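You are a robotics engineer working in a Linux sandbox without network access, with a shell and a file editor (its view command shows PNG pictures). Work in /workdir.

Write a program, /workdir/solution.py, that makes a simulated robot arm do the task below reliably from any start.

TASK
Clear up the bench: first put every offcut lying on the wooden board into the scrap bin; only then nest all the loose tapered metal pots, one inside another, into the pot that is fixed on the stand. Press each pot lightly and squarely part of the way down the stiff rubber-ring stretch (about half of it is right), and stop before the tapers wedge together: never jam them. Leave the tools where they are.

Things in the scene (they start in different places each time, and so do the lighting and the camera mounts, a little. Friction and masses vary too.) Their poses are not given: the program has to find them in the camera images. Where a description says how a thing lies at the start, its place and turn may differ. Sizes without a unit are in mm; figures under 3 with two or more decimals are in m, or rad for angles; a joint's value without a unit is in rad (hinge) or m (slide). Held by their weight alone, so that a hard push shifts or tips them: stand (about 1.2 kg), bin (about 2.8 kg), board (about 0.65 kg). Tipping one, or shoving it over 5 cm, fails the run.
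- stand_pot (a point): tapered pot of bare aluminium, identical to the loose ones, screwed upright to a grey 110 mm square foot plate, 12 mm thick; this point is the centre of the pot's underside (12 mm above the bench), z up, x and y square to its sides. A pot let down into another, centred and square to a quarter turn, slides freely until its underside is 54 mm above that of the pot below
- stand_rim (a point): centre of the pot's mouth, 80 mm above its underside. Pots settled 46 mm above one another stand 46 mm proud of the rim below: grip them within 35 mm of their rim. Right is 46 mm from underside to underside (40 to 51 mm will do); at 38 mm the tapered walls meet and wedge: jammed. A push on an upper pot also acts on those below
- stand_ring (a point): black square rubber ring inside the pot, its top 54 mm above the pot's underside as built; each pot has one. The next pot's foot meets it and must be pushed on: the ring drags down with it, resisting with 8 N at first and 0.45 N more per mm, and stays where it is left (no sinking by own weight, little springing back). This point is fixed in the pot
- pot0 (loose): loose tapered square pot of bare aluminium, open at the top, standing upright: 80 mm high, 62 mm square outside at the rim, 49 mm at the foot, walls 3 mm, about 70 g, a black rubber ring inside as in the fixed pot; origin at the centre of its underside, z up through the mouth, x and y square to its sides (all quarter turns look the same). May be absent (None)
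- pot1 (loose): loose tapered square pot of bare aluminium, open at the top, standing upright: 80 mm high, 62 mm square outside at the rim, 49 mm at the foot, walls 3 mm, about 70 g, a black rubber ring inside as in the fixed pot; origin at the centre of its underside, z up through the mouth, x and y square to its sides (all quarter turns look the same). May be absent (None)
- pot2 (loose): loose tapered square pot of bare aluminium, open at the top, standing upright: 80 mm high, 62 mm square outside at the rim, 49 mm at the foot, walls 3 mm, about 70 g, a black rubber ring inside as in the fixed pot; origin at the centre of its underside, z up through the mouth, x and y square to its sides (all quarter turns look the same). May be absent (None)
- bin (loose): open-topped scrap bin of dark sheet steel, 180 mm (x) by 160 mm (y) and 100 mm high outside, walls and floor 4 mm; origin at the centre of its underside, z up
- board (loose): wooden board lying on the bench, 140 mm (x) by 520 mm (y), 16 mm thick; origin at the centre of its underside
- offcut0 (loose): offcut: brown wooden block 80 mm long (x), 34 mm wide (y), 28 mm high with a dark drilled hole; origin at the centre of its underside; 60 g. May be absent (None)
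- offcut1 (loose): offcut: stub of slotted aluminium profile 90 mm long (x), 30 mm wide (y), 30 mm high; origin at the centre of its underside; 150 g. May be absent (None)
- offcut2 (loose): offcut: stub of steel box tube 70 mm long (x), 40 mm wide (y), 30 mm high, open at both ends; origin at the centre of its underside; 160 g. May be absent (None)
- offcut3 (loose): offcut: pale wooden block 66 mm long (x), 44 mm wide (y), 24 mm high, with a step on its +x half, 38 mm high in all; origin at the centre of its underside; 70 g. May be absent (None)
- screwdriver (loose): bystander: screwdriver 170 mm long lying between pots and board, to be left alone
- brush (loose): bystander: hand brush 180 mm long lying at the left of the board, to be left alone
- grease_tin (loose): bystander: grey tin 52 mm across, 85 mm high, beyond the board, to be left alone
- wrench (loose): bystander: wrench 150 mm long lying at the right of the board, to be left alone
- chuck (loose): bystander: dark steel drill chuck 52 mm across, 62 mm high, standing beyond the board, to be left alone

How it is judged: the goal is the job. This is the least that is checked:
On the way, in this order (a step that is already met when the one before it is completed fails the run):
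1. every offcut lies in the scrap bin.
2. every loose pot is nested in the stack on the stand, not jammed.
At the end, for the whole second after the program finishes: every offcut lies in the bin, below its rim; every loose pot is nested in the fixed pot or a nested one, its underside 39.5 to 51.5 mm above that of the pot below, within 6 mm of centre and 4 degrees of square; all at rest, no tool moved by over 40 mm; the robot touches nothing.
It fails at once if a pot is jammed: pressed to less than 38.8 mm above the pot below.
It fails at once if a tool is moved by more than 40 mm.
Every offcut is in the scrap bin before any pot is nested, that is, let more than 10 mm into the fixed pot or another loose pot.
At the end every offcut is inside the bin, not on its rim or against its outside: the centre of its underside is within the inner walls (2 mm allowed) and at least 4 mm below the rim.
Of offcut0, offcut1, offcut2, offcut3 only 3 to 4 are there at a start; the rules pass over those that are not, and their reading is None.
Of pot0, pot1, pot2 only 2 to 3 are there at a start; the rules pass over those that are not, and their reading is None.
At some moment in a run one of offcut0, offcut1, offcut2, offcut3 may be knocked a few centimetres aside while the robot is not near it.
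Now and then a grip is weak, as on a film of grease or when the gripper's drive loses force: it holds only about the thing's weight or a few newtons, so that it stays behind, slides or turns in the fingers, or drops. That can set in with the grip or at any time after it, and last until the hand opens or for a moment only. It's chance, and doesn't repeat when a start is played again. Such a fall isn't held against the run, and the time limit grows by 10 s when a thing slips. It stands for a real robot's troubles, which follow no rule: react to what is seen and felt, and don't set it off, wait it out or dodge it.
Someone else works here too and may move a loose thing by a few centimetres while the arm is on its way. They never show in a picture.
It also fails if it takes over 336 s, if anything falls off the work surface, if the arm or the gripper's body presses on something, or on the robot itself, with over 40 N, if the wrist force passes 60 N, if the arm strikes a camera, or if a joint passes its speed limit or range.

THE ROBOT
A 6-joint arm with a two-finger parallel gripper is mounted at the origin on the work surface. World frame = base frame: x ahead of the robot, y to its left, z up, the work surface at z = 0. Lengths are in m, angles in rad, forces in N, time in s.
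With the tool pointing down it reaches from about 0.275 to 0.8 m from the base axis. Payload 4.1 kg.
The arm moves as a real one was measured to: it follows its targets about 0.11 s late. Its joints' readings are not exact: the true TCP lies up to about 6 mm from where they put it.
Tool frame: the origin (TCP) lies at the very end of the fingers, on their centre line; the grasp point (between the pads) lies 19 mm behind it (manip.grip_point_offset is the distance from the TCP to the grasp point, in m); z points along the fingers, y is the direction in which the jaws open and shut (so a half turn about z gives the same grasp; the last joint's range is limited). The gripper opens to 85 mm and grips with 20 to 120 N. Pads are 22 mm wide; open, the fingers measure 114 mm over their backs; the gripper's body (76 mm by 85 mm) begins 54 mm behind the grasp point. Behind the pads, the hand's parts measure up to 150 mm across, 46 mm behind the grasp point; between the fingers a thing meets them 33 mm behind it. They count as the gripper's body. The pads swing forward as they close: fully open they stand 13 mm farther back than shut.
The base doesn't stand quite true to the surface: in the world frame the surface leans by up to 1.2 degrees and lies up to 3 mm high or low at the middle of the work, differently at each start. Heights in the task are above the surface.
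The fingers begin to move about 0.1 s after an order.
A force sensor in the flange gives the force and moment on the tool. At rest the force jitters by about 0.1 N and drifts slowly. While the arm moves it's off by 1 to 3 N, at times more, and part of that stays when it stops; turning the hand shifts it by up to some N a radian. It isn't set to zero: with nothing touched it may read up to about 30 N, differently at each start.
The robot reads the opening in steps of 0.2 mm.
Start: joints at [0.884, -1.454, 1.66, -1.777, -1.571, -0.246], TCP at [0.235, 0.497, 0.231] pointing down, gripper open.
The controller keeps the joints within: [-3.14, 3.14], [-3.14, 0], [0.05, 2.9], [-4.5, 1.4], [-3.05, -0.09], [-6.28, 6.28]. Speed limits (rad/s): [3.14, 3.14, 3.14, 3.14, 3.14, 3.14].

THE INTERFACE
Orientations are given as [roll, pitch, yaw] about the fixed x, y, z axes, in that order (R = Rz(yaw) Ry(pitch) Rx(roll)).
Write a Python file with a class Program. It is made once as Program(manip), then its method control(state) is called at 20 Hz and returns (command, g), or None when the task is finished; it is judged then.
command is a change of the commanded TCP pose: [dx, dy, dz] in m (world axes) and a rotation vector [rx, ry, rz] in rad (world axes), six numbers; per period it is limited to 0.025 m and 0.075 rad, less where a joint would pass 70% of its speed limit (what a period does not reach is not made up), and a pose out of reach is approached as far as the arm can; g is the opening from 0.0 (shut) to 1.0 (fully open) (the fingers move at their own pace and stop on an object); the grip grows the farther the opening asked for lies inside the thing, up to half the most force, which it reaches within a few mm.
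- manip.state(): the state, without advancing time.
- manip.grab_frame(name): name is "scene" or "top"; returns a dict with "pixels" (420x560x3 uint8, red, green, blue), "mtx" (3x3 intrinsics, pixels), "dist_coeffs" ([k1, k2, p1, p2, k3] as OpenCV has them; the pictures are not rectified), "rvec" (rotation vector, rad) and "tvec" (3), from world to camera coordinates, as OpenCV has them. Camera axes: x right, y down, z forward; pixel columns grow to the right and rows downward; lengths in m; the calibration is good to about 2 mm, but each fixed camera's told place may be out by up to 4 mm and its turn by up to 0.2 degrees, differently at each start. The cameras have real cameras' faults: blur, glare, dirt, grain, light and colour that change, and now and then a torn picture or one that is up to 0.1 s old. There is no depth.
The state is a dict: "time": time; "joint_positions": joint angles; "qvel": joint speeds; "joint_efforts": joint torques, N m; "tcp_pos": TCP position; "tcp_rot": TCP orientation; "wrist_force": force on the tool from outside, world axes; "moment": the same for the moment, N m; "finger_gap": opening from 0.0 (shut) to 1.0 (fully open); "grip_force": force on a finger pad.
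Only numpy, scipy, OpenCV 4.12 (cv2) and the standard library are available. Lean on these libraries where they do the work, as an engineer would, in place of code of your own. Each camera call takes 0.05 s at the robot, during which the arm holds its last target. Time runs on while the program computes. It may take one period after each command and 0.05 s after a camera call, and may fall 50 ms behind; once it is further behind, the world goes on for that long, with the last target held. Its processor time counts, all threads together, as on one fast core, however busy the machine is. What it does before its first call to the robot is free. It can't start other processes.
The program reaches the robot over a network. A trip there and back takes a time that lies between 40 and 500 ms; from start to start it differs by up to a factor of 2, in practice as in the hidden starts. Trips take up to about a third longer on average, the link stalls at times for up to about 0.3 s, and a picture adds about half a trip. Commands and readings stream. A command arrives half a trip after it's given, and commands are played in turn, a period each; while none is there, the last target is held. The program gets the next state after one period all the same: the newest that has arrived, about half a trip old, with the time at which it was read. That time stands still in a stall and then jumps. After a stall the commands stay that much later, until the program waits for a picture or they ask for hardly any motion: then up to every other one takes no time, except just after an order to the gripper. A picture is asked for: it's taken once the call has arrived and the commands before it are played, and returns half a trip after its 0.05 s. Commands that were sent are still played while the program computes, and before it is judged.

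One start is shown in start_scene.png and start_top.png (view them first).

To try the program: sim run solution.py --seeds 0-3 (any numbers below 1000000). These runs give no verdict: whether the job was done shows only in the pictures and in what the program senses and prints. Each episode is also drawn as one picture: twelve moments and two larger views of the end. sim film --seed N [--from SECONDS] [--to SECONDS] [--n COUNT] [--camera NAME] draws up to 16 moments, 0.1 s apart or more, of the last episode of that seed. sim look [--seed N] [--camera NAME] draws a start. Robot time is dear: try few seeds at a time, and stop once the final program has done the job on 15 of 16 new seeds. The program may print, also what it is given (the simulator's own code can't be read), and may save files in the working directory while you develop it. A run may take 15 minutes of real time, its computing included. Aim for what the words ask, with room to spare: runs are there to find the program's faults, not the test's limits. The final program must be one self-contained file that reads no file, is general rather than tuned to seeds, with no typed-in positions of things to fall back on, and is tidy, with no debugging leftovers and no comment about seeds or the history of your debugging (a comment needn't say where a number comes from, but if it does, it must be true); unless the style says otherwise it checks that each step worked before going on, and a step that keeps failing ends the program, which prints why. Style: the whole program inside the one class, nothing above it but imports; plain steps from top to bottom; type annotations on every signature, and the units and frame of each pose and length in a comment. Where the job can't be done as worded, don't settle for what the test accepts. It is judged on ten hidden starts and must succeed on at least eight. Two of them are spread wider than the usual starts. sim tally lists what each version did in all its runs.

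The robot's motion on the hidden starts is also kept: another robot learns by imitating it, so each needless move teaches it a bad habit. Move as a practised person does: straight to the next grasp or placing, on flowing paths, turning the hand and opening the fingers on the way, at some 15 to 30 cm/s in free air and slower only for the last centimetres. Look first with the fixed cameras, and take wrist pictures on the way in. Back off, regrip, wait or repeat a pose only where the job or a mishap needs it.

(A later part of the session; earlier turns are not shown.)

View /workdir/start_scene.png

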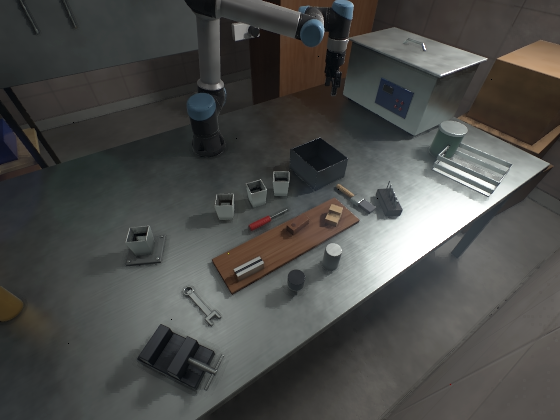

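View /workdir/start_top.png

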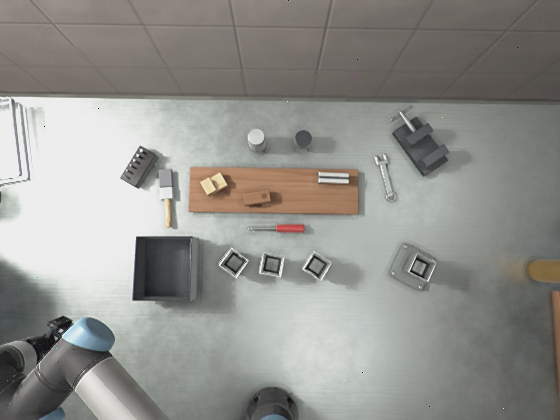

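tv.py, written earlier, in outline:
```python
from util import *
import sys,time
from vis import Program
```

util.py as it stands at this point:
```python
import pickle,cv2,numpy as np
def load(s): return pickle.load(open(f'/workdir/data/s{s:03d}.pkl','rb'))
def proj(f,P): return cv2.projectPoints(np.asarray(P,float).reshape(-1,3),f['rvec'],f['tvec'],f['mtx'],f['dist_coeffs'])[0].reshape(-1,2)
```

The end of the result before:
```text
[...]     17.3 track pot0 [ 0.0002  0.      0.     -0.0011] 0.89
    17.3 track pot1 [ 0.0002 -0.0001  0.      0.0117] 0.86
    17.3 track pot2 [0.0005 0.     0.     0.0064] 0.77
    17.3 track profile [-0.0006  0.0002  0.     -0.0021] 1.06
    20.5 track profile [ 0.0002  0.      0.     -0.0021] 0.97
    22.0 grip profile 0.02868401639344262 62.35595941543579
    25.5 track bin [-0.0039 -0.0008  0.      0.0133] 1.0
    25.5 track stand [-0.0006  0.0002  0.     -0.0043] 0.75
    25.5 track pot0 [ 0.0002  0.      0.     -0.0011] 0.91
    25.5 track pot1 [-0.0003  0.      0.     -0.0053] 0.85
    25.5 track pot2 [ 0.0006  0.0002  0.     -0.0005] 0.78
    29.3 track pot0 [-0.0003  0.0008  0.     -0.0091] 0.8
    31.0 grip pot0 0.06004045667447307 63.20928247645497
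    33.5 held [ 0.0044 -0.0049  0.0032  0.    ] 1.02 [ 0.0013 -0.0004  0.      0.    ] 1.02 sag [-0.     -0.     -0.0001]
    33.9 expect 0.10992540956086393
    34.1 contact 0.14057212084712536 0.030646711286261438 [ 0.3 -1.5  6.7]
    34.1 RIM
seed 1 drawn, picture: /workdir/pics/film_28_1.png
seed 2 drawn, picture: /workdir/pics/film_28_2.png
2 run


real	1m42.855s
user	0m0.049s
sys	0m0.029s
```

```bash
cd /workdir; cat > held.py <<'E'
from tv import *
import importlib
mod=importlib.import_module(sys.argv[1])
rows=[]
for s in sys.argv[2:]:
    fr,log,bench,fix=pickle.load(open(f'runs/s{s}.pkl','rb'))
    p=mod.Program(None); p.bench,p.camera_fix=bench,fix
    for i,(n,f,st,goal,T) in enumerate(fr):
        if 'stand' in T and abs(st['finger_gap']*.085-.06)<.004 and np.hypot(*(goal-T['stand'][1])[:2])<.2:
            v=p.make_view(n,[f]); c=np.round(p.project(v,goal[:3]-[0,0,.02])).astype(int)
            rows.append(cv2.resize(cv2.getRectSubPix(f['pixels'],(80,80),tuple(map(float,c)))[...,::-1],None,fx=6,fy=6,interpolation=cv2.INTER_CUBIC))
while len(rows)%4: rows.append(rows[0]*0)
cv2.imwrite('pics/z.png',np.vstack([np.hstack(rows[i:i+4]) for i in range(0,len(rows),4)]))
E
cat > tr.py <<'E'
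from util import *
import sys
fr,log,bench,fix=pickle.load(open(f'runs/s{sys.argv[1]}.pkl','rb'))
a,b=float(sys.argv[2]),float(sys.argv[3]); f0=None
for st,g,o in log[::int(sys.argv[4]) if len(sys.argv)>4 else 1]:
    if a<=st['time']<=b:
        if f0 is None: f0=st['wrist_force']; m0=st['moment']
        p=(st['tcp_pos']-bench[:3,3])@bench[:3,:3]
        print('%.2f'%st['time'],'goal %7.1f %7.1f %6.1f'%tuple(g[:3]*1e3),'err %5.1f %5.1f %5.1f'%tuple((p-g[:3])*1e3),'F %5.1f %5.1f %5.1f'%tuple(st['wrist_force']-f0),'M %5.2f %5.2f %5.2f'%tuple(st['moment']-m0),'gap %.1f/%.0f %.0fN'%(st['finger_gap']*85,o*85,st['grip_force']))
E
python3 held.py v1 1 2; python3 tr.py 1 35.7 37.2; echo; python3 tr.py 1 39.3 45.3 2; echo;  python3 tr.py 1 66.5 70;echo; python3 tr.py 2 33.3 35
```

View /workdir/pics/film_28_1.png

View /workdir/pics/z.png

```text
35.70 goal   436.8   -97.6   67.4 err  -0.0   0.0  15.2 F   0.0   0.0   0.0 M  0.00  0.00  0.00 gap 85.0/85 0N
35.75 goal   436.8   -97.6   64.5 err  -0.0   0.0  15.1 F   0.1   0.1  -0.9 M  0.01 -0.00  0.00 gap 85.0/85 0N
35.80 goal   436.8   -97.6   61.7 err  -0.0   0.0  15.1 F  -0.1   0.8  -0.8 M  0.00  0.01  0.00 gap 85.0/85 0N
35.85 goal   436.8   -97.6   58.8 err   0.0  -0.0  15.1 F   0.1   0.9  -1.2 M  0.02  0.00  0.00 gap 85.0/85 0N
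35.89 goal   436.8   -97.6   55.9 err   0.0  -0.0  15.6 F  -0.6   0.2  -0.7 M  0.01  0.01  0.00 gap 85.0/85 0N
35.94 goal   436.8   -97.6   53.0 err   0.0  -0.0  15.6 F  -0.2   0.6  -0.1 M -0.01 -0.01  0.01 gap 85.0/85 0N
35.99 goal   436.8   -97.6   50.2 err   0.0  -0.0  15.6 F  -0.8   0.2  -0.4 M  0.01  0.01  0.01 gap 85.0/85 0N
36.05 goal   436.8   -97.6   47.8 err   0.0  -0.0  14.6 F  -0.2   0.5  -1.1 M  0.00  0.01  0.01 gap 85.0/85 0N
36.10 goal   436.8   -97.6   47.0 err   0.0   0.0  12.5 F  -0.6   0.4  -1.4 M  0.02  0.01  0.01 gap 85.0/85 0N
36.15 goal   436.8   -97.6   47.0 err   0.0  -0.0   9.6 F  -0.6   0.7  -1.5 M  0.02  0.01  0.00 gap 85.0/56 0N
36.20 goal   436.8   -97.6   47.0 err   0.0  -0.0   6.8 F  -0.7   0.7  -1.4 M -0.00  0.00  0.00 gap 85.0/56 0N
36.24 goal   436.8   -97.6   47.0 err  -0.0   0.0   4.5 F  -0.5   0.8  -1.3 M  0.01 -0.01 -0.01 gap 85.0/56 0N
36.30 goal   436.8   -97.6   47.0 err  -0.0   0.0   2.0 F  -0.4   0.5  -1.5 M  0.00 -0.01 -0.01 gap 85.0/56 0N
36.34 goal   436.8   -97.6   47.0 err  -0.1   0.0   1.0 F  -0.1   0.2  -1.7 M -0.00  0.01 -0.00 gap 85.0/56 0N
36.40 goal   436.8   -97.6   47.0 err  -0.1   0.1   0.3 F  -0.1   0.1  -1.1 M  0.00  0.00  0.01 gap 80.5/56 0N
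36.44 goal   436.8   -97.6   47.0 err  -0.1   0.0   0.1 F  -0.4   0.2  -1.0 M  0.01 -0.00  0.01 gap 75.2/56 0N
36.50 goal   436.8   -97.6   47.0 err  -0.0   0.0   0.0 F  -0.0   0.4  -1.2 M  0.01  0.01  0.00 gap 67.2/56 0N
36.55 goal   436.8   -97.6   47.0 err   0.1  -0.0   0.1 F  -8.3   4.9  35.0 M  0.98  2.13 -0.01 gap 60.4/56 58N
36.60 goal   436.8   -97.6   47.0 err   0.4  -0.2   0.5 F   0.1   0.4   7.1 M  0.06  0.11 -0.00 gap 60.2/56 63N
36.65 goal   436.8   -97.6   48.3 err   0.4  -0.2  -0.8 F   0.1   0.7   7.0 M  0.05  0.13  0.02 gap 60.2/56 63N
36.69 goal   436.8   -97.6   50.5 err   0.4  -0.2  -3.0 F   0.0   0.4   7.2 M  0.06  0.13 -0.01 gap 60.2/56 63N
36.75 goal   436.8   -97.6   54.7 err   0.4  -0.2  -7.2 F   0.0   0.5   7.2 M  0.05  0.13  0.01 gap 60.2/56 63N
36.80 goal   436.8   -97.6   60.7 err   0.4  -0.2 -13.2 F   0.2   0.3   5.9 M  0.01  0.01  0.01 gap 60.2/56 63N
36.85 goal   436.8   -97.6   68.4 err   0.2  -0.1 -20.7 F  -0.2   0.4  -2.7 M  0.01  0.01  0.00 gap 60.2/56 64N
36.90 goal   436.8   -97.6   77.8 err  -0.1   0.1 -29.2 F  -0.6  -0.0  -2.7 M  0.00  0.01  0.00 gap 60.2/56 64N
36.95 goal   436.8   -97.6   88.9 err  -0.2   0.1 -38.2 F  -0.4   0.3  -2.7 M  0.02  0.01  0.01 gap 60.2/56 64N
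37.00 goal   436.8   -97.6  101.7 err  -0.2   0.1 -47.2 F  -0.3   0.0  -2.6 M  0.02 -0.00  0.01 gap 60.2/56 64N
37.05 goal   436.8   -97.6  115.5 err  -0.2   0.1 -55.5 F  -1.3   0.2  -3.0 M -0.01  0.02  0.01 gap 60.2/56 64N
37.10 goal   436.7   -97.8  129.1 err  -0.2   0.2 -61.8 F  -0.3   0.7  -3.7 M  0.02  0.01  0.01 gap 60.2/56 64N
37.14 goal   436.5   -99.5  141.3 err   0.1   1.9 -66.7 F  -0.2   0.6  -3.4 M  0.02  0.01  0.00 gap 60.2/56 64N
37.20 goal   435.9  -103.0  151.5 err   0.8   5.4 -64.6 F   0.3   1.2  -3.6 M  0.01  0.01  0.02 gap 60.2/56 64N

39.37 goal   394.1  -373.3  156.1 err  -0.1  -0.1   2.8 F   0.0   0.0   0.0 M  0.00  0.00  0.00 gap 60.2/56 64N
39.47 goal   394.2  -372.9  148.9 err  -0.2  -0.6   9.9 F  -0.3   0.4   0.1 M -0.01  0.00  0.00 gap 60.2/56 64N
39.57 goal   394.3  -372.7  146.1 err  -0.1  -0.7  11.2 F  -0.2   0.3   0.5 M -0.00 -0.01  0.00 gap 60.2/56 64N
39.66 goal   394.3  -372.7  145.1 err  -0.0  -0.4   7.4 F  -0.2  -0.0  -0.5 M -0.01  0.02 -0.01 gap 60.2/56 64N
39.76 goal   394.3  -372.7  144.1 err  -0.1  -0.0   3.6 F  -0.1   0.4  -0.1 M -0.00 -0.01  0.00 gap 60.2/56 64N
39.85 goal   394.3  -372.7  143.1 err  -0.0   0.1   2.7 F  -0.7   0.1  -0.4 M  0.01  0.02 -0.01 gap 60.2/56 64N
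39.96 goal   394.3  -372.7  142.1 err  -0.0   0.1   2.5 F  -0.3  -0.3  -0.3 M -0.01  0.01 -0.01 gap 60.2/56 64N
40.07 goal   394.3  -372.7  141.1 err  -0.0   0.1   3.0 F  -0.2  -0.1  -0.1 M  0.01  0.01 -0.01 gap 60.2/56 64N
40.16 goal   394.3  -372.7  140.1 err  -0.0   0.0   3.4 F  -0.2   0.5   0.3 M  0.01  0.01  0.00 gap 60.2/56 64N
40.25 goal   394.3  -372.7  139.1 err  -0.0   0.0   3.5 F  -0.2   0.5   0.3 M  0.01 -0.00  0.00 gap 60.2/56 64N
40.37 goal   394.3  -372.7  138.1 err  -0.0   0.0   3.4 F  -0.5   0.0  -0.2 M  0.01  0.00 -0.00 gap 60.2/56 64N
40.47 goal   394.3  -372.7  137.1 err  -0.0   0.0   3.4 F  -0.2   0.2   0.0 M  0.00  0.01 -0.01 gap 60.2/56 64N
40.57 goal   394.3  -372.7  136.1 err  -0.0   0.0   3.4 F  -0.2   0.0  -0.1 M -0.01 -0.00 -0.00 gap 60.2/56 64N
40.66 goal   394.3  -372.7  135.1 err  -0.0   0.0   3.5 F   0.0  -0.2  -0.3 M -0.01  0.01 -0.00 gap 60.2/56 64N
40.77 goal   394.3  -372.7  134.1 err  -0.0   0.0   3.4 F  -0.1   0.6  -0.2 M  0.00  0.01 -0.02 gap 60.2/56 64N
40.87 goal   394.3  -372.7  133.1 err  -0.0   0.0   3.4 F  -0.1   0.1   0.0 M  0.01  0.00 -0.00 gap 60.2/56 64N
40.96 goal   394.3  -372.7  132.1 err  -0.0   0.1   3.5 F   0.0   0.1   0.2 M -0.01 -0.00  0.01 gap 60.2/56 64N
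41.07 goal   394.3  -372.7  131.1 err  -0.0   0.0   3.4 F   0.1   0.4   0.1 M -0.01  0.01 -0.00 gap 60.2/56 64N
41.17 goal   394.3  -372.7  130.1 err  -0.0   0.0   3.4 F   0.2  -0.1   0.0 M  0.00  0.01 -0.01 gap 60.2/56 64N
41.26 goal   394.3  -372.7  129.1 err  -0.0   0.0   3.5 F  -0.2   0.0   0.1 M -0.00 -0.00 -0.00 gap 60.2/56 64N
41.37 goal   394.3  -372.7  128.1 err  -0.0   0.0   3.4 F  -0.3  -0.1   0.5 M -0.00  0.01  0.00 gap 60.2/56 64N
41.46 goal   394.3  -372.7  127.1 err  -0.0   0.0   3.5 F  -0.6  -0.1   0.9 M -0.01  0.02 -0.01 gap 60.2/56 64N
41.57 goal   394.3  -372.7  126.1 err  -0.0   0.0   3.4 F  -0.3   0.2   0.6 M  0.01 -0.00 -0.01 gap 60.2/56 65N
41.67 goal   394.3  -372.7  125.1 err  -0.0   0.1   3.4 F  -0.6   0.4  -0.2 M -0.01  0.01 -0.01 gap 60.2/56 65N
41.77 goal   394.3  -372.7  124.1 err  -0.0   0.0   3.4 F  -0.2  -0.1   0.3 M -0.00  0.01  0.00 gap 60.2/56 65N
41.87 goal   394.3  -372.7  123.1 err  -0.0   0.0   3.4 F  -0.3  -0.5   0.1 M -0.00  0.01 -0.01 gap 60.2/56 65N
41.97 goal   394.3  -372.7  122.1 err  -0.0   0.0   3.4 F  -0.2   0.1   0.2 M -0.00  0.01 -0.00 gap 60.2/56 65N
42.06 goal   394.3  -372.7  121.1 err  -0.0   0.0   3.5 F  -0.3   0.2   0.2 M -0.00  0.01  0.01 gap 60.2/56 65N
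42.17 goal   394.3  -372.7  120.1 err  -0.0   0.0   3.4 F  -0.4  -0.0   0.2 M -0.00  0.00  0.01 gap 60.2/56 65N
42.27 goal   394.3  -372.7  119.1 err  -0.0   0.1   3.4 F  -0.4   0.1   0.2 M -0.00  0.01  0.01 gap 60.2/56 65N
42.36 goal   394.3  -372.7  118.1 err  -0.0   0.0   3.5 F   0.0   0.1   0.1 M  0.00  0.01 -0.00 gap 60.2/56 65N
42.47 goal   394.3  -372.7  117.1 err  -0.0   0.0   3.4 F  -0.2   0.1  -0.2 M -0.01  0.01 -0.01 gap 60.2/56 65N
42.57 goal   394.3  -372.7  116.1 err  -0.0   0.0   3.4 F  -0.3   0.5   0.0 M  0.00  0.01  0.00 gap 60.2/56 65N
42.67 goal   394.3  -372.7  115.1 err  -0.0   0.1   3.4 F  -0.3   0.4  -0.1 M  0.01 -0.00  0.00 gap 60.2/56 65N
42.77 goal   394.3  -372.7  114.1 err  -0.0   0.0   3.4 F  -0.5  -0.3  -0.4 M  0.00  0.01 -0.01 gap 60.2/56 65N
42.87 goal   394.3  -372.7  113.1 err  -0.0   0.0   3.4 F  -1.0   0.1   0.7 M  0.11  0.08 -0.01 gap 60.2/56 65N
42.97 goal   394.3  -372.7  112.1 err   0.1  -0.1   3.9 F  -1.6   1.9   7.7 M  0.56  0.44 -0.01 gap 60.2/56 65N
43.06 goal   394.3  -372.7  111.1 err   0.1  -0.1   4.0 F  -2.1   2.1   8.4 M  0.56  0.47 -0.02 gap 60.2/56 65N
43.16 goal   394.3  -372.7  110.1 err   0.1  -0.2   4.1 F  -2.1   2.4   9.0 M  0.57  0.51 -0.01 gap 60.2/56 65N
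43.27 goal   394.3  -372.7  109.1 err   0.1  -0.2   4.0 F  -2.1   2.7   9.4 M  0.58  0.53 -0.02 gap 60.2/56 65N
43.36 goal   394.3  -372.7  109.1 err   0.1  -0.2   3.1 F  -2.1   2.7   9.8 M  0.60  0.54 -0.02 gap 60.2/56 65N
43.47 goal   394.3  -372.7  109.1 err   0.1  -0.2   2.1 F  -2.0   2.7  10.0 M  0.62  0.59  0.01 gap 60.2/56 65N
43.56 goal   394.3  -372.7  109.1 err   0.1  -0.2   1.2 F  -2.2   2.6  10.3 M  0.63  0.61 -0.02 gap 60.2/56 65N
43.67 goal   394.3  -372.7  109.1 err   0.1  -0.2   0.7 F  -2.0   2.6  10.4 M  0.63  0.60 -0.02 gap 60.2/56 65N
43.77 goal   394.3  -372.7  109.1 err   0.1  -0.2   0.7 F  -1.9   2.5  10.4 M  0.65  0.62 -0.01 gap 60.2/56 65N
43.86 goal   394.3  -372.7  109.1 err   0.1  -0.2   0.7 F  -1.9   2.5  10.4 M  0.64  0.61 -0.02 gap 60.2/85 65N
43.97 goal   394.3  -372.7  109.1 err   0.1  -0.2   0.7 F  -2.1   2.5  10.6 M  0.65  0.61 -0.02 gap 60.2/85 65N
44.07 goal   394.3  -372.7  109.1 err   0.0  -0.1   0.3 F  -0.2   0.1   0.4 M  0.02  0.01 -0.00 gap 67.2/85 0N
44.17 goal   394.3  -372.7  109.1 err   0.0  -0.0   0.0 F  -0.0   0.1   0.8 M -0.00  0.02  0.00 gap 80.5/85 0N
44.27 goal   394.3  -372.7  109.1 err   0.0   0.0   0.0 F  -0.3   0.0   0.6 M  0.01  0.01 -0.00 gap 85.0/85 0N
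44.35 goal   394.3  -372.7  109.1 err  -0.0   0.0  -0.0 F  -0.2   0.0   0.4 M  0.00  0.01  0.00 gap 85.0/85 0N
44.47 goal   394.3  -372.6  112.5 err  -0.0  -0.0  -3.5 F  -0.2   0.2   0.5 M -0.00  0.02 -0.01 gap 85.0/85 0N
44.57 goal   394.4  -371.7  122.5 err  -0.1  -1.0 -13.4 F   0.2  -0.0   0.6 M -0.01 -0.00 -0.01 gap 85.0/85 0N
44.66 goal   394.8  -366.6  138.3 err  -0.5  -6.0 -28.0 F  -0.3   0.2  -0.5 M  0.01  0.01  0.00 gap 85.0/85 0N
44.77 goal   395.8  -353.9  151.8 err  -1.6 -18.2 -35.2 F  -0.1  -0.1  -1.0 M -0.02  0.01 -0.00 gap 85.0/85 0N
44.86 goal   397.5  -333.5  158.5 err  -3.1 -36.4 -31.1 F   0.9  -1.8  -0.7 M -0.07  0.00 -0.01 gap 85.0/85 0N
44.97 goal   399.8  -306.7  159.2 err  -4.5 -54.9 -15.8 F  -0.3  -1.7  -0.6 M -0.11  0.03 -0.01 gap 85.0/85 0N
45.06 goal   402.1  -279.3  159.3 err  -5.5 -68.3  -6.0 F  -0.2  -1.6   0.9 M -0.12  0.02 -0.01 gap 85.0/85 0N
45.15 goal   404.3  -251.9  159.4 err  -6.0 -75.3  -1.4 F  -0.4  -0.3   1.6 M -0.07  0.01 -0.00 gap 85.0/85 0N
45.27 goal   406.6  -224.6  159.4 err  -5.7 -71.8  -0.2 F  -0.1   1.1   0.8 M  0.01  0.01  0.00 gap 85.0/85 0N

66.51 goal   394.8  -374.6  223.4 err   0.0   0.1   2.6 F   0.0   0.0   0.0 M  0.00  0.00  0.00 gap 60.0/56 65N
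66.56 goal   394.8  -374.6  222.9 err   0.0   0.0   2.6 F   0.4   0.3   0.0 M  0.01 -0.02 -0.01 gap 60.0/56 65N
66.62 goal   394.8  -374.6  222.4 err   0.0   0.1   2.6 F  -0.1   0.5   0.1 M  0.00 -0.01 -0.01 gap 60.0/56 65N
66.67 goal   394.8  -374.6  221.9 err  -0.0   0.0   2.6 F   0.2   0.1  -0.3 M  0.01 -0.03 -0.00 gap 60.0/56 65N
66.72 goal   394.8  -374.6  221.4 err   0.0   0.1   2.6 F  -0.0   0.4  -0.4 M -0.00 -0.02  0.01 gap 60.0/56 65N
66.77 goal   394.8  -374.6  220.9 err   0.0   0.1   2.5 F   0.0   0.7  -0.3 M  0.01 -0.02  0.01 gap 60.0/56 65N
66.81 goal   394.8  -374.6  220.4 err   0.0   0.1   2.7 F  -0.2   0.5  -0.6 M  0.00 -0.03 -0.00 gap 60.0/56 65N
66.87 goal   394.8  -374.6  219.9 err   0.0   0.1   2.6 F  -0.2   0.4  -0.6 M  0.02 -0.02 -0.00 gap 60.0/56 65N
66.91 goal   394.8  -374.6  219.4 err   0.0   0.1   2.7 F  -0.2  -0.2  -0.4 M  0.01 -0.04 -0.00 gap 60.0/56 65N
66.97 goal   394.8  -374.6  218.9 err   0.0   0.1   2.5 F  -0.4  -0.2  -0.4 M  0.01 -0.03  0.01 gap 60.0/56 65N
67.02 goal   394.8  -374.6  218.4 err   0.0   0.1   2.6 F   0.1   0.0  -0.2 M  0.01 -0.02 -0.00 gap 60.0/56 65N
67.06 goal   394.8  -374.6  217.9 err   0.0   0.1   2.6 F  -0.3   0.1   0.2 M  0.01 -0.02  0.00 gap 60.0/56 65N
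67.12 goal   394.8  -374.6  217.4 err  -0.0   0.1   2.5 F  -0.3   0.2  -0.0 M -0.00 -0.03 -0.01 gap 60.0/56 65N
67.17 goal   394.8  -374.6  216.9 err   0.0   0.0   2.6 F   0.2   0.5   0.0 M -0.00 -0.03 -0.01 gap 60.0/56 65N
67.21 goal   394.8  -374.6  216.4 err   0.0   0.1   2.7 F   0.3   0.6  -0.2 M  0.01 -0.03 -0.00 gap 60.0/56 65N
67.27 goal   394.8  -374.6  215.9 err   0.0   0.1   2.6 F   0.1   0.0   0.0 M  0.00 -0.04 -0.00 gap 60.0/56 65N
67.32 goal   394.8  -374.6  215.4 err   0.0   0.1   2.6 F  -0.2  -0.0  -0.1 M  0.02 -0.04  0.01 gap 60.0/56 65N
67.37 goal   394.8  -374.6  214.9 err   0.0   0.1   2.5 F   0.3  -0.0  -0.5 M  0.01 -0.04 -0.00 gap 60.0/56 65N
67.42 goal   394.8  -374.6  214.4 err   0.0   0.1   2.6 F  -0.1   0.0  -0.2 M  0.02 -0.03 -0.00 gap 60.0/56 65N
67.47 goal   394.8  -374.6  213.9 err  -0.0   0.0   2.6 F   0.3  -0.0  -0.4 M  0.00 -0.05  0.01 gap 60.0/56 65N
67.51 goal   394.8  -374.6  213.4 err   0.0   0.1   2.6 F   0.2   0.4  -0.2 M  0.02 -0.05 -0.01 gap 60.0/56 65N
67.55 goal   394.8  -374.6  212.9 err   0.0   0.1   2.7 F   0.0   0.3  -0.2 M  0.02 -0.04 -0.01 gap 60.0/56 65N
67.62 goal   394.8  -374.6  212.4 err   0.0   0.1   2.6 F  -0.2   0.4  -0.5 M  0.02 -0.05 -0.01 gap 60.0/56 65N
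67.65 goal   394.8  -374.6  211.9 err   0.0   0.1   2.7 F   0.1   0.1  -0.1 M  0.03 -0.05  0.00 gap 60.0/56 65N
67.72 goal   394.8  -374.6  211.4 err   0.0   0.1   2.6 F   0.4   0.6  -0.2 M -0.00 -0.04 -0.00 gap 60.0/56 65N
67.77 goal   394.8  -374.6  210.9 err   0.0   0.1   2.6 F   0.1   0.6   0.6 M -0.02 -0.08 -0.01 gap 60.0/56 65N
67.82 goal   394.8  -374.6  210.4 err   0.1  -0.1   2.8 F   1.2   0.7   4.9 M  0.00 -0.29 -0.03 gap 60.0/56 65N
67.87 goal   394.8  -374.6  209.9 err   0.2  -0.2   3.1 F   0.7   1.6   9.1 M  0.38 -0.10 -0.03 gap 60.0/56 65N
67.92 goal   394.8  -374.6  209.4 err   0.3  -0.2   3.3 F   0.7   1.6   9.4 M  0.43 -0.05 -0.03 gap 60.0/56 65N
67.97 goal   394.8  -374.6  208.9 err   0.3  -0.2   3.3 F   0.3   1.5   9.2 M  0.45 -0.05 -0.04 gap 60.0/56 65N
68.02 goal   394.8  -374.6  208.4 err   0.3  -0.2   3.4 F   0.4   1.9   9.5 M  0.45 -0.01 -0.04 gap 60.0/56 65N
68.07 goal   394.8  -374.6  207.9 err   0.3  -0.2   3.4 F   0.8   1.8  10.1 M  0.47 -0.01 -0.07 gap 60.0/56 65N
68.12 goal   394.8  -374.6  207.4 err   0.3  -0.2   3.4 F   0.7   1.6  10.2 M  0.49 -0.02 -0.06 gap 60.0/56 65N
68.17 goal   394.8  -374.6  206.9 err   0.3  -0.2   3.4 F   0.9   1.9  10.4 M  0.51 -0.01 -0.08 gap 60.0/56 65N
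68.22 goal   394.8  -374.6  206.4 err   0.3  -0.2   3.5 F   0.9   2.1  10.6 M  0.52  0.01 -0.08 gap 60.0/56 65N
68.26 goal   394.8  -374.6  205.9 err   0.3  -0.2   3.6 F   0.3   2.1  10.5 M  0.54  0.01 -0.08 gap 60.0/56 65N
68.32 goal   394.8  -374.6  205.9 err   0.3  -0.2   3.0 F   0.3   2.1  10.4 M  0.55  0.01 -0.08 gap 60.0/56 65N
68.37 goal   394.8  -374.6  205.9 err   0.3  -0.2   2.5 F   0.3   2.5  10.9 M  0.59  0.02 -0.09 gap 60.0/56 65N
68.42 goal   394.8  -374.6  205.9 err   0.3  -0.2   2.0 F   0.7   2.4  10.8 M  0.60  0.02 -0.07 gap 60.0/56 65N
68.47 goal   394.8  -374.6  205.9 err   0.3  -0.2   1.5 F   0.5   2.1  10.6 M  0.58  0.00 -0.08 gap 60.0/56 65N
68.52 goal   394.8  -374.6  205.9 err   0.3  -0.2   1.2 F   0.4   2.0  11.2 M  0.61  0.04 -0.07 gap 60.0/56 65N
68.55 goal   394.8  -374.6  205.9 err   0.3  -0.2   1.0 F   0.2   2.0  11.1 M  0.58  0.02 -0.08 gap 60.0/56 65N
68.61 goal   394.8  -374.6  205.9 err   0.3  -0.2   0.9 F   0.4   2.2  11.1 M  0.62  0.05 -0.07 gap 60.0/56 65N
68.67 goal   394.8  -374.6  205.9 err   0.3  -0.2   0.9 F   0.4   2.1  11.4 M  0.63  0.05 -0.08 gap 60.0/56 66N
68.72 goal   394.8  -374.6  205.9 err   0.3  -0.2   0.9 F   0.4   1.9  11.1 M  0.62  0.05 -0.08 gap 60.0/56 65N
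68.75 goal   394.8  -374.6  205.9 err   0.3  -0.2   0.9 F   0.2   2.1  11.2 M  0.64  0.05 -0.07 gap 60.0/56 65N
68.82 goal   394.8  -374.6  205.9 err   0.3  -0.2   0.9 F   0.3   2.1  11.3 M  0.64  0.05 -0.07 gap 60.0/85 65N
68.87 goal   394.8  -374.6  205.9 err   0.3  -0.2   0.9 F   0.2   2.0  11.3 M  0.62  0.05 -0.08 gap 60.0/85 65N
68.92 goal   394.8  -374.6  205.9 err   0.3  -0.2   0.9 F   0.1   2.0  11.3 M  0.63  0.06 -0.08 gap 60.0/85 65N
68.95 goal   394.8  -374.6  205.9 err   0.3  -0.2   0.9 F   0.1   2.1  11.4 M  0.64  0.04 -0.07 gap 60.0/85 65N
69.00 goal   394.8  -374.6  205.9 err   0.3  -0.2   0.9 F   0.1   2.1  11.3 M  0.62  0.06 -0.06 gap 60.0/85 65N
69.06 goal   394.8  -374.6  205.9 err   0.2  -0.1   0.6 F  -0.1  -0.2  -0.1 M -0.03  0.06  0.01 gap 63.6/85 0N
69.12 goal   394.8  -374.6  205.9 err  -0.0   0.0   0.1 F   0.3  -0.0   0.3 M -0.04  0.05  0.03 gap 71.6/85 0N
69.17 goal   394.8  -374.6  205.9 err  -0.0   0.0   0.0 F   0.1  -0.2   0.9 M -0.03  0.05  0.00 gap 78.2/85 0N
69.22 goal   394.8  -374.6  205.9 err   0.0   0.0   0.0 F  -0.1  -0.3   1.0 M -0.03  0.04  0.01 gap 84.3/85 0N
69.27 goal   394.8  -374.6  205.9 err  -0.0   0.0   0.0 F  -0.0  -0.1   1.0 M -0.04  0.03  0.02 gap 85.0/85 0N
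69.32 goal   394.8  -374.6  205.9 err   0.0  -0.0   0.0 F  -0.1  -0.2   1.1 M -0.03  0.06  0.01 gap 85.0/85 0N
69.36 goal   394.8  -374.6  205.9 err  -0.0   0.0   0.0 F  -0.3  -0.5   1.1 M -0.03  0.05  0.01 gap 85.0/85 0N
69.41 goal   394.8  -374.6  206.7 err  -0.0   0.0  -0.8 F  -0.2  -0.0   0.8 M -0.02  0.06  0.01 gap 85.0/85 0N
69.47 goal   394.8  -374.6  209.2 err  -0.0   0.0  -3.3 F   0.1  -0.1   1.0 M -0.03  0.05  0.02 gap 85.0/85 0N
69.51 goal   394.8  -374.6  213.2 err   0.0   0.0  -7.4 F  -0.2  -0.2   1.1 M -0.04  0.05  0.02 gap 85.0/85 0N
69.57 goal   394.8  -374.6  219.0 err  -0.0   0.0 -13.1 F  -0.1  -0.4   0.8 M -0.03  0.05  0.01 gap 85.0/85 0N
69.62 goal   394.8  -374.6  226.3 err  -0.0   0.1 -20.2 F  -0.0  -0.0   0.4 M -0.02  0.04  0.02 gap 85.0/85 0N
69.67 goal   394.8  -374.6  235.3 err  -0.0   0.1 -28.2 F  -0.1   0.0  -0.0 M -0.02  0.04  0.01 gap 85.0/85 0N
69.72 goal   394.8  -374.6  245.9 err  -0.0   0.1 -36.6 F  -0.1   0.6  -0.7 M -0.02  0.03  0.01 gap 85.0/85 0N
69.77 goal   394.8  -374.6  256.5 err  -0.1   0.1 -43.5 F  -0.3   1.5  -0.7 M -0.03  0.04 -0.00 gap 85.0/85 0N
69.82 goal   394.8  -374.6  265.5 err  -0.1   0.1 -47.1 F  -0.5   1.1  -1.4 M -0.04  0.04  0.01 gap 85.0/85 0N
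69.87 goal   394.8  -374.6  272.8 err  -0.0   0.1 -47.5 F   0.2   0.6  -1.8 M -0.02  0.04  0.01 gap 85.0/85 0N
69.92 goal   394.8  -374.6  278.5 err  -0.0   0.0 -44.7 F  -1.0   0.4  -1.0 M -0.02  0.03  0.01 gap 85.0/85 0N
69.97 goal   394.8  -374.6  282.6 err   0.0  -0.0 -39.1 F  -0.7   1.3   1.1 M -0.02  0.04  0.02 gap 85.0/85 0N

33.58 goal   426.3   478.5  155.9 err   0.7  -0.8   3.0 F   0.0   0.0   0.0 M  0.00  0.00  0.00 gap 60.0/56 65N
33.63 goal   425.4   479.5  152.0 err   1.6  -1.8   6.9 F  -0.1  -0.1   0.2 M  0.02 -0.01  0.01 gap 60.0/56 65N
33.68 goal   424.2   480.7  146.9 err   2.8  -3.1  12.0 F  -0.1  -0.3   0.0 M  0.02 -0.00 -0.01 gap 60.0/56 65N
33.74 goal   423.3   481.7  143.0 err   3.7  -4.1  15.8 F  -0.2  -0.3   0.2 M -0.01 -0.02  0.00 gap 60.0/56 65N
33.79 goal   422.8   482.3  140.7 err   4.1  -4.5  17.7 F   0.1   0.1   0.7 M -0.00 -0.03  0.00 gap 60.0/56 65N
33.84 goal   422.6   482.5  139.9 err   4.0  -4.3  17.1 F  -0.1  -0.3   0.4 M -0.02 -0.02 -0.01 gap 60.0/56 65N
33.89 goal   422.6   482.5  139.4 err   3.5  -3.7  15.2 F  -0.6  -0.3   0.6 M -0.02 -0.02 -0.01 gap 60.0/56 65N
33.94 goal   422.6   482.5  138.9 err   2.7  -2.9  12.4 F   1.0  -1.0  -0.1 M  0.01 -0.02  0.00 gap 60.0/56 65N
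33.99 goal   422.6   482.5  138.4 err   1.8  -1.9   9.0 F   0.4  -0.4  -0.5 M  0.03 -0.00 -0.01 gap 60.0/56 65N
34.04 goal   422.6   482.5  137.9 err   0.9  -1.1   6.0 F   0.6   0.5  -0.7 M  0.03  0.02 -0.03 gap 60.0/56 65N
34.08 goal   422.6   482.5  137.4 err   0.5  -0.6   4.6 F   0.6   0.9  -0.0 M  0.04  0.00 -0.02 gap 60.0/56 65N
34.13 goal   422.6   482.5  137.4 err   0.1  -0.3   3.1 F  -0.3  -2.0   7.3 M -0.38  0.13  0.01 gap 60.0/56 65N
```

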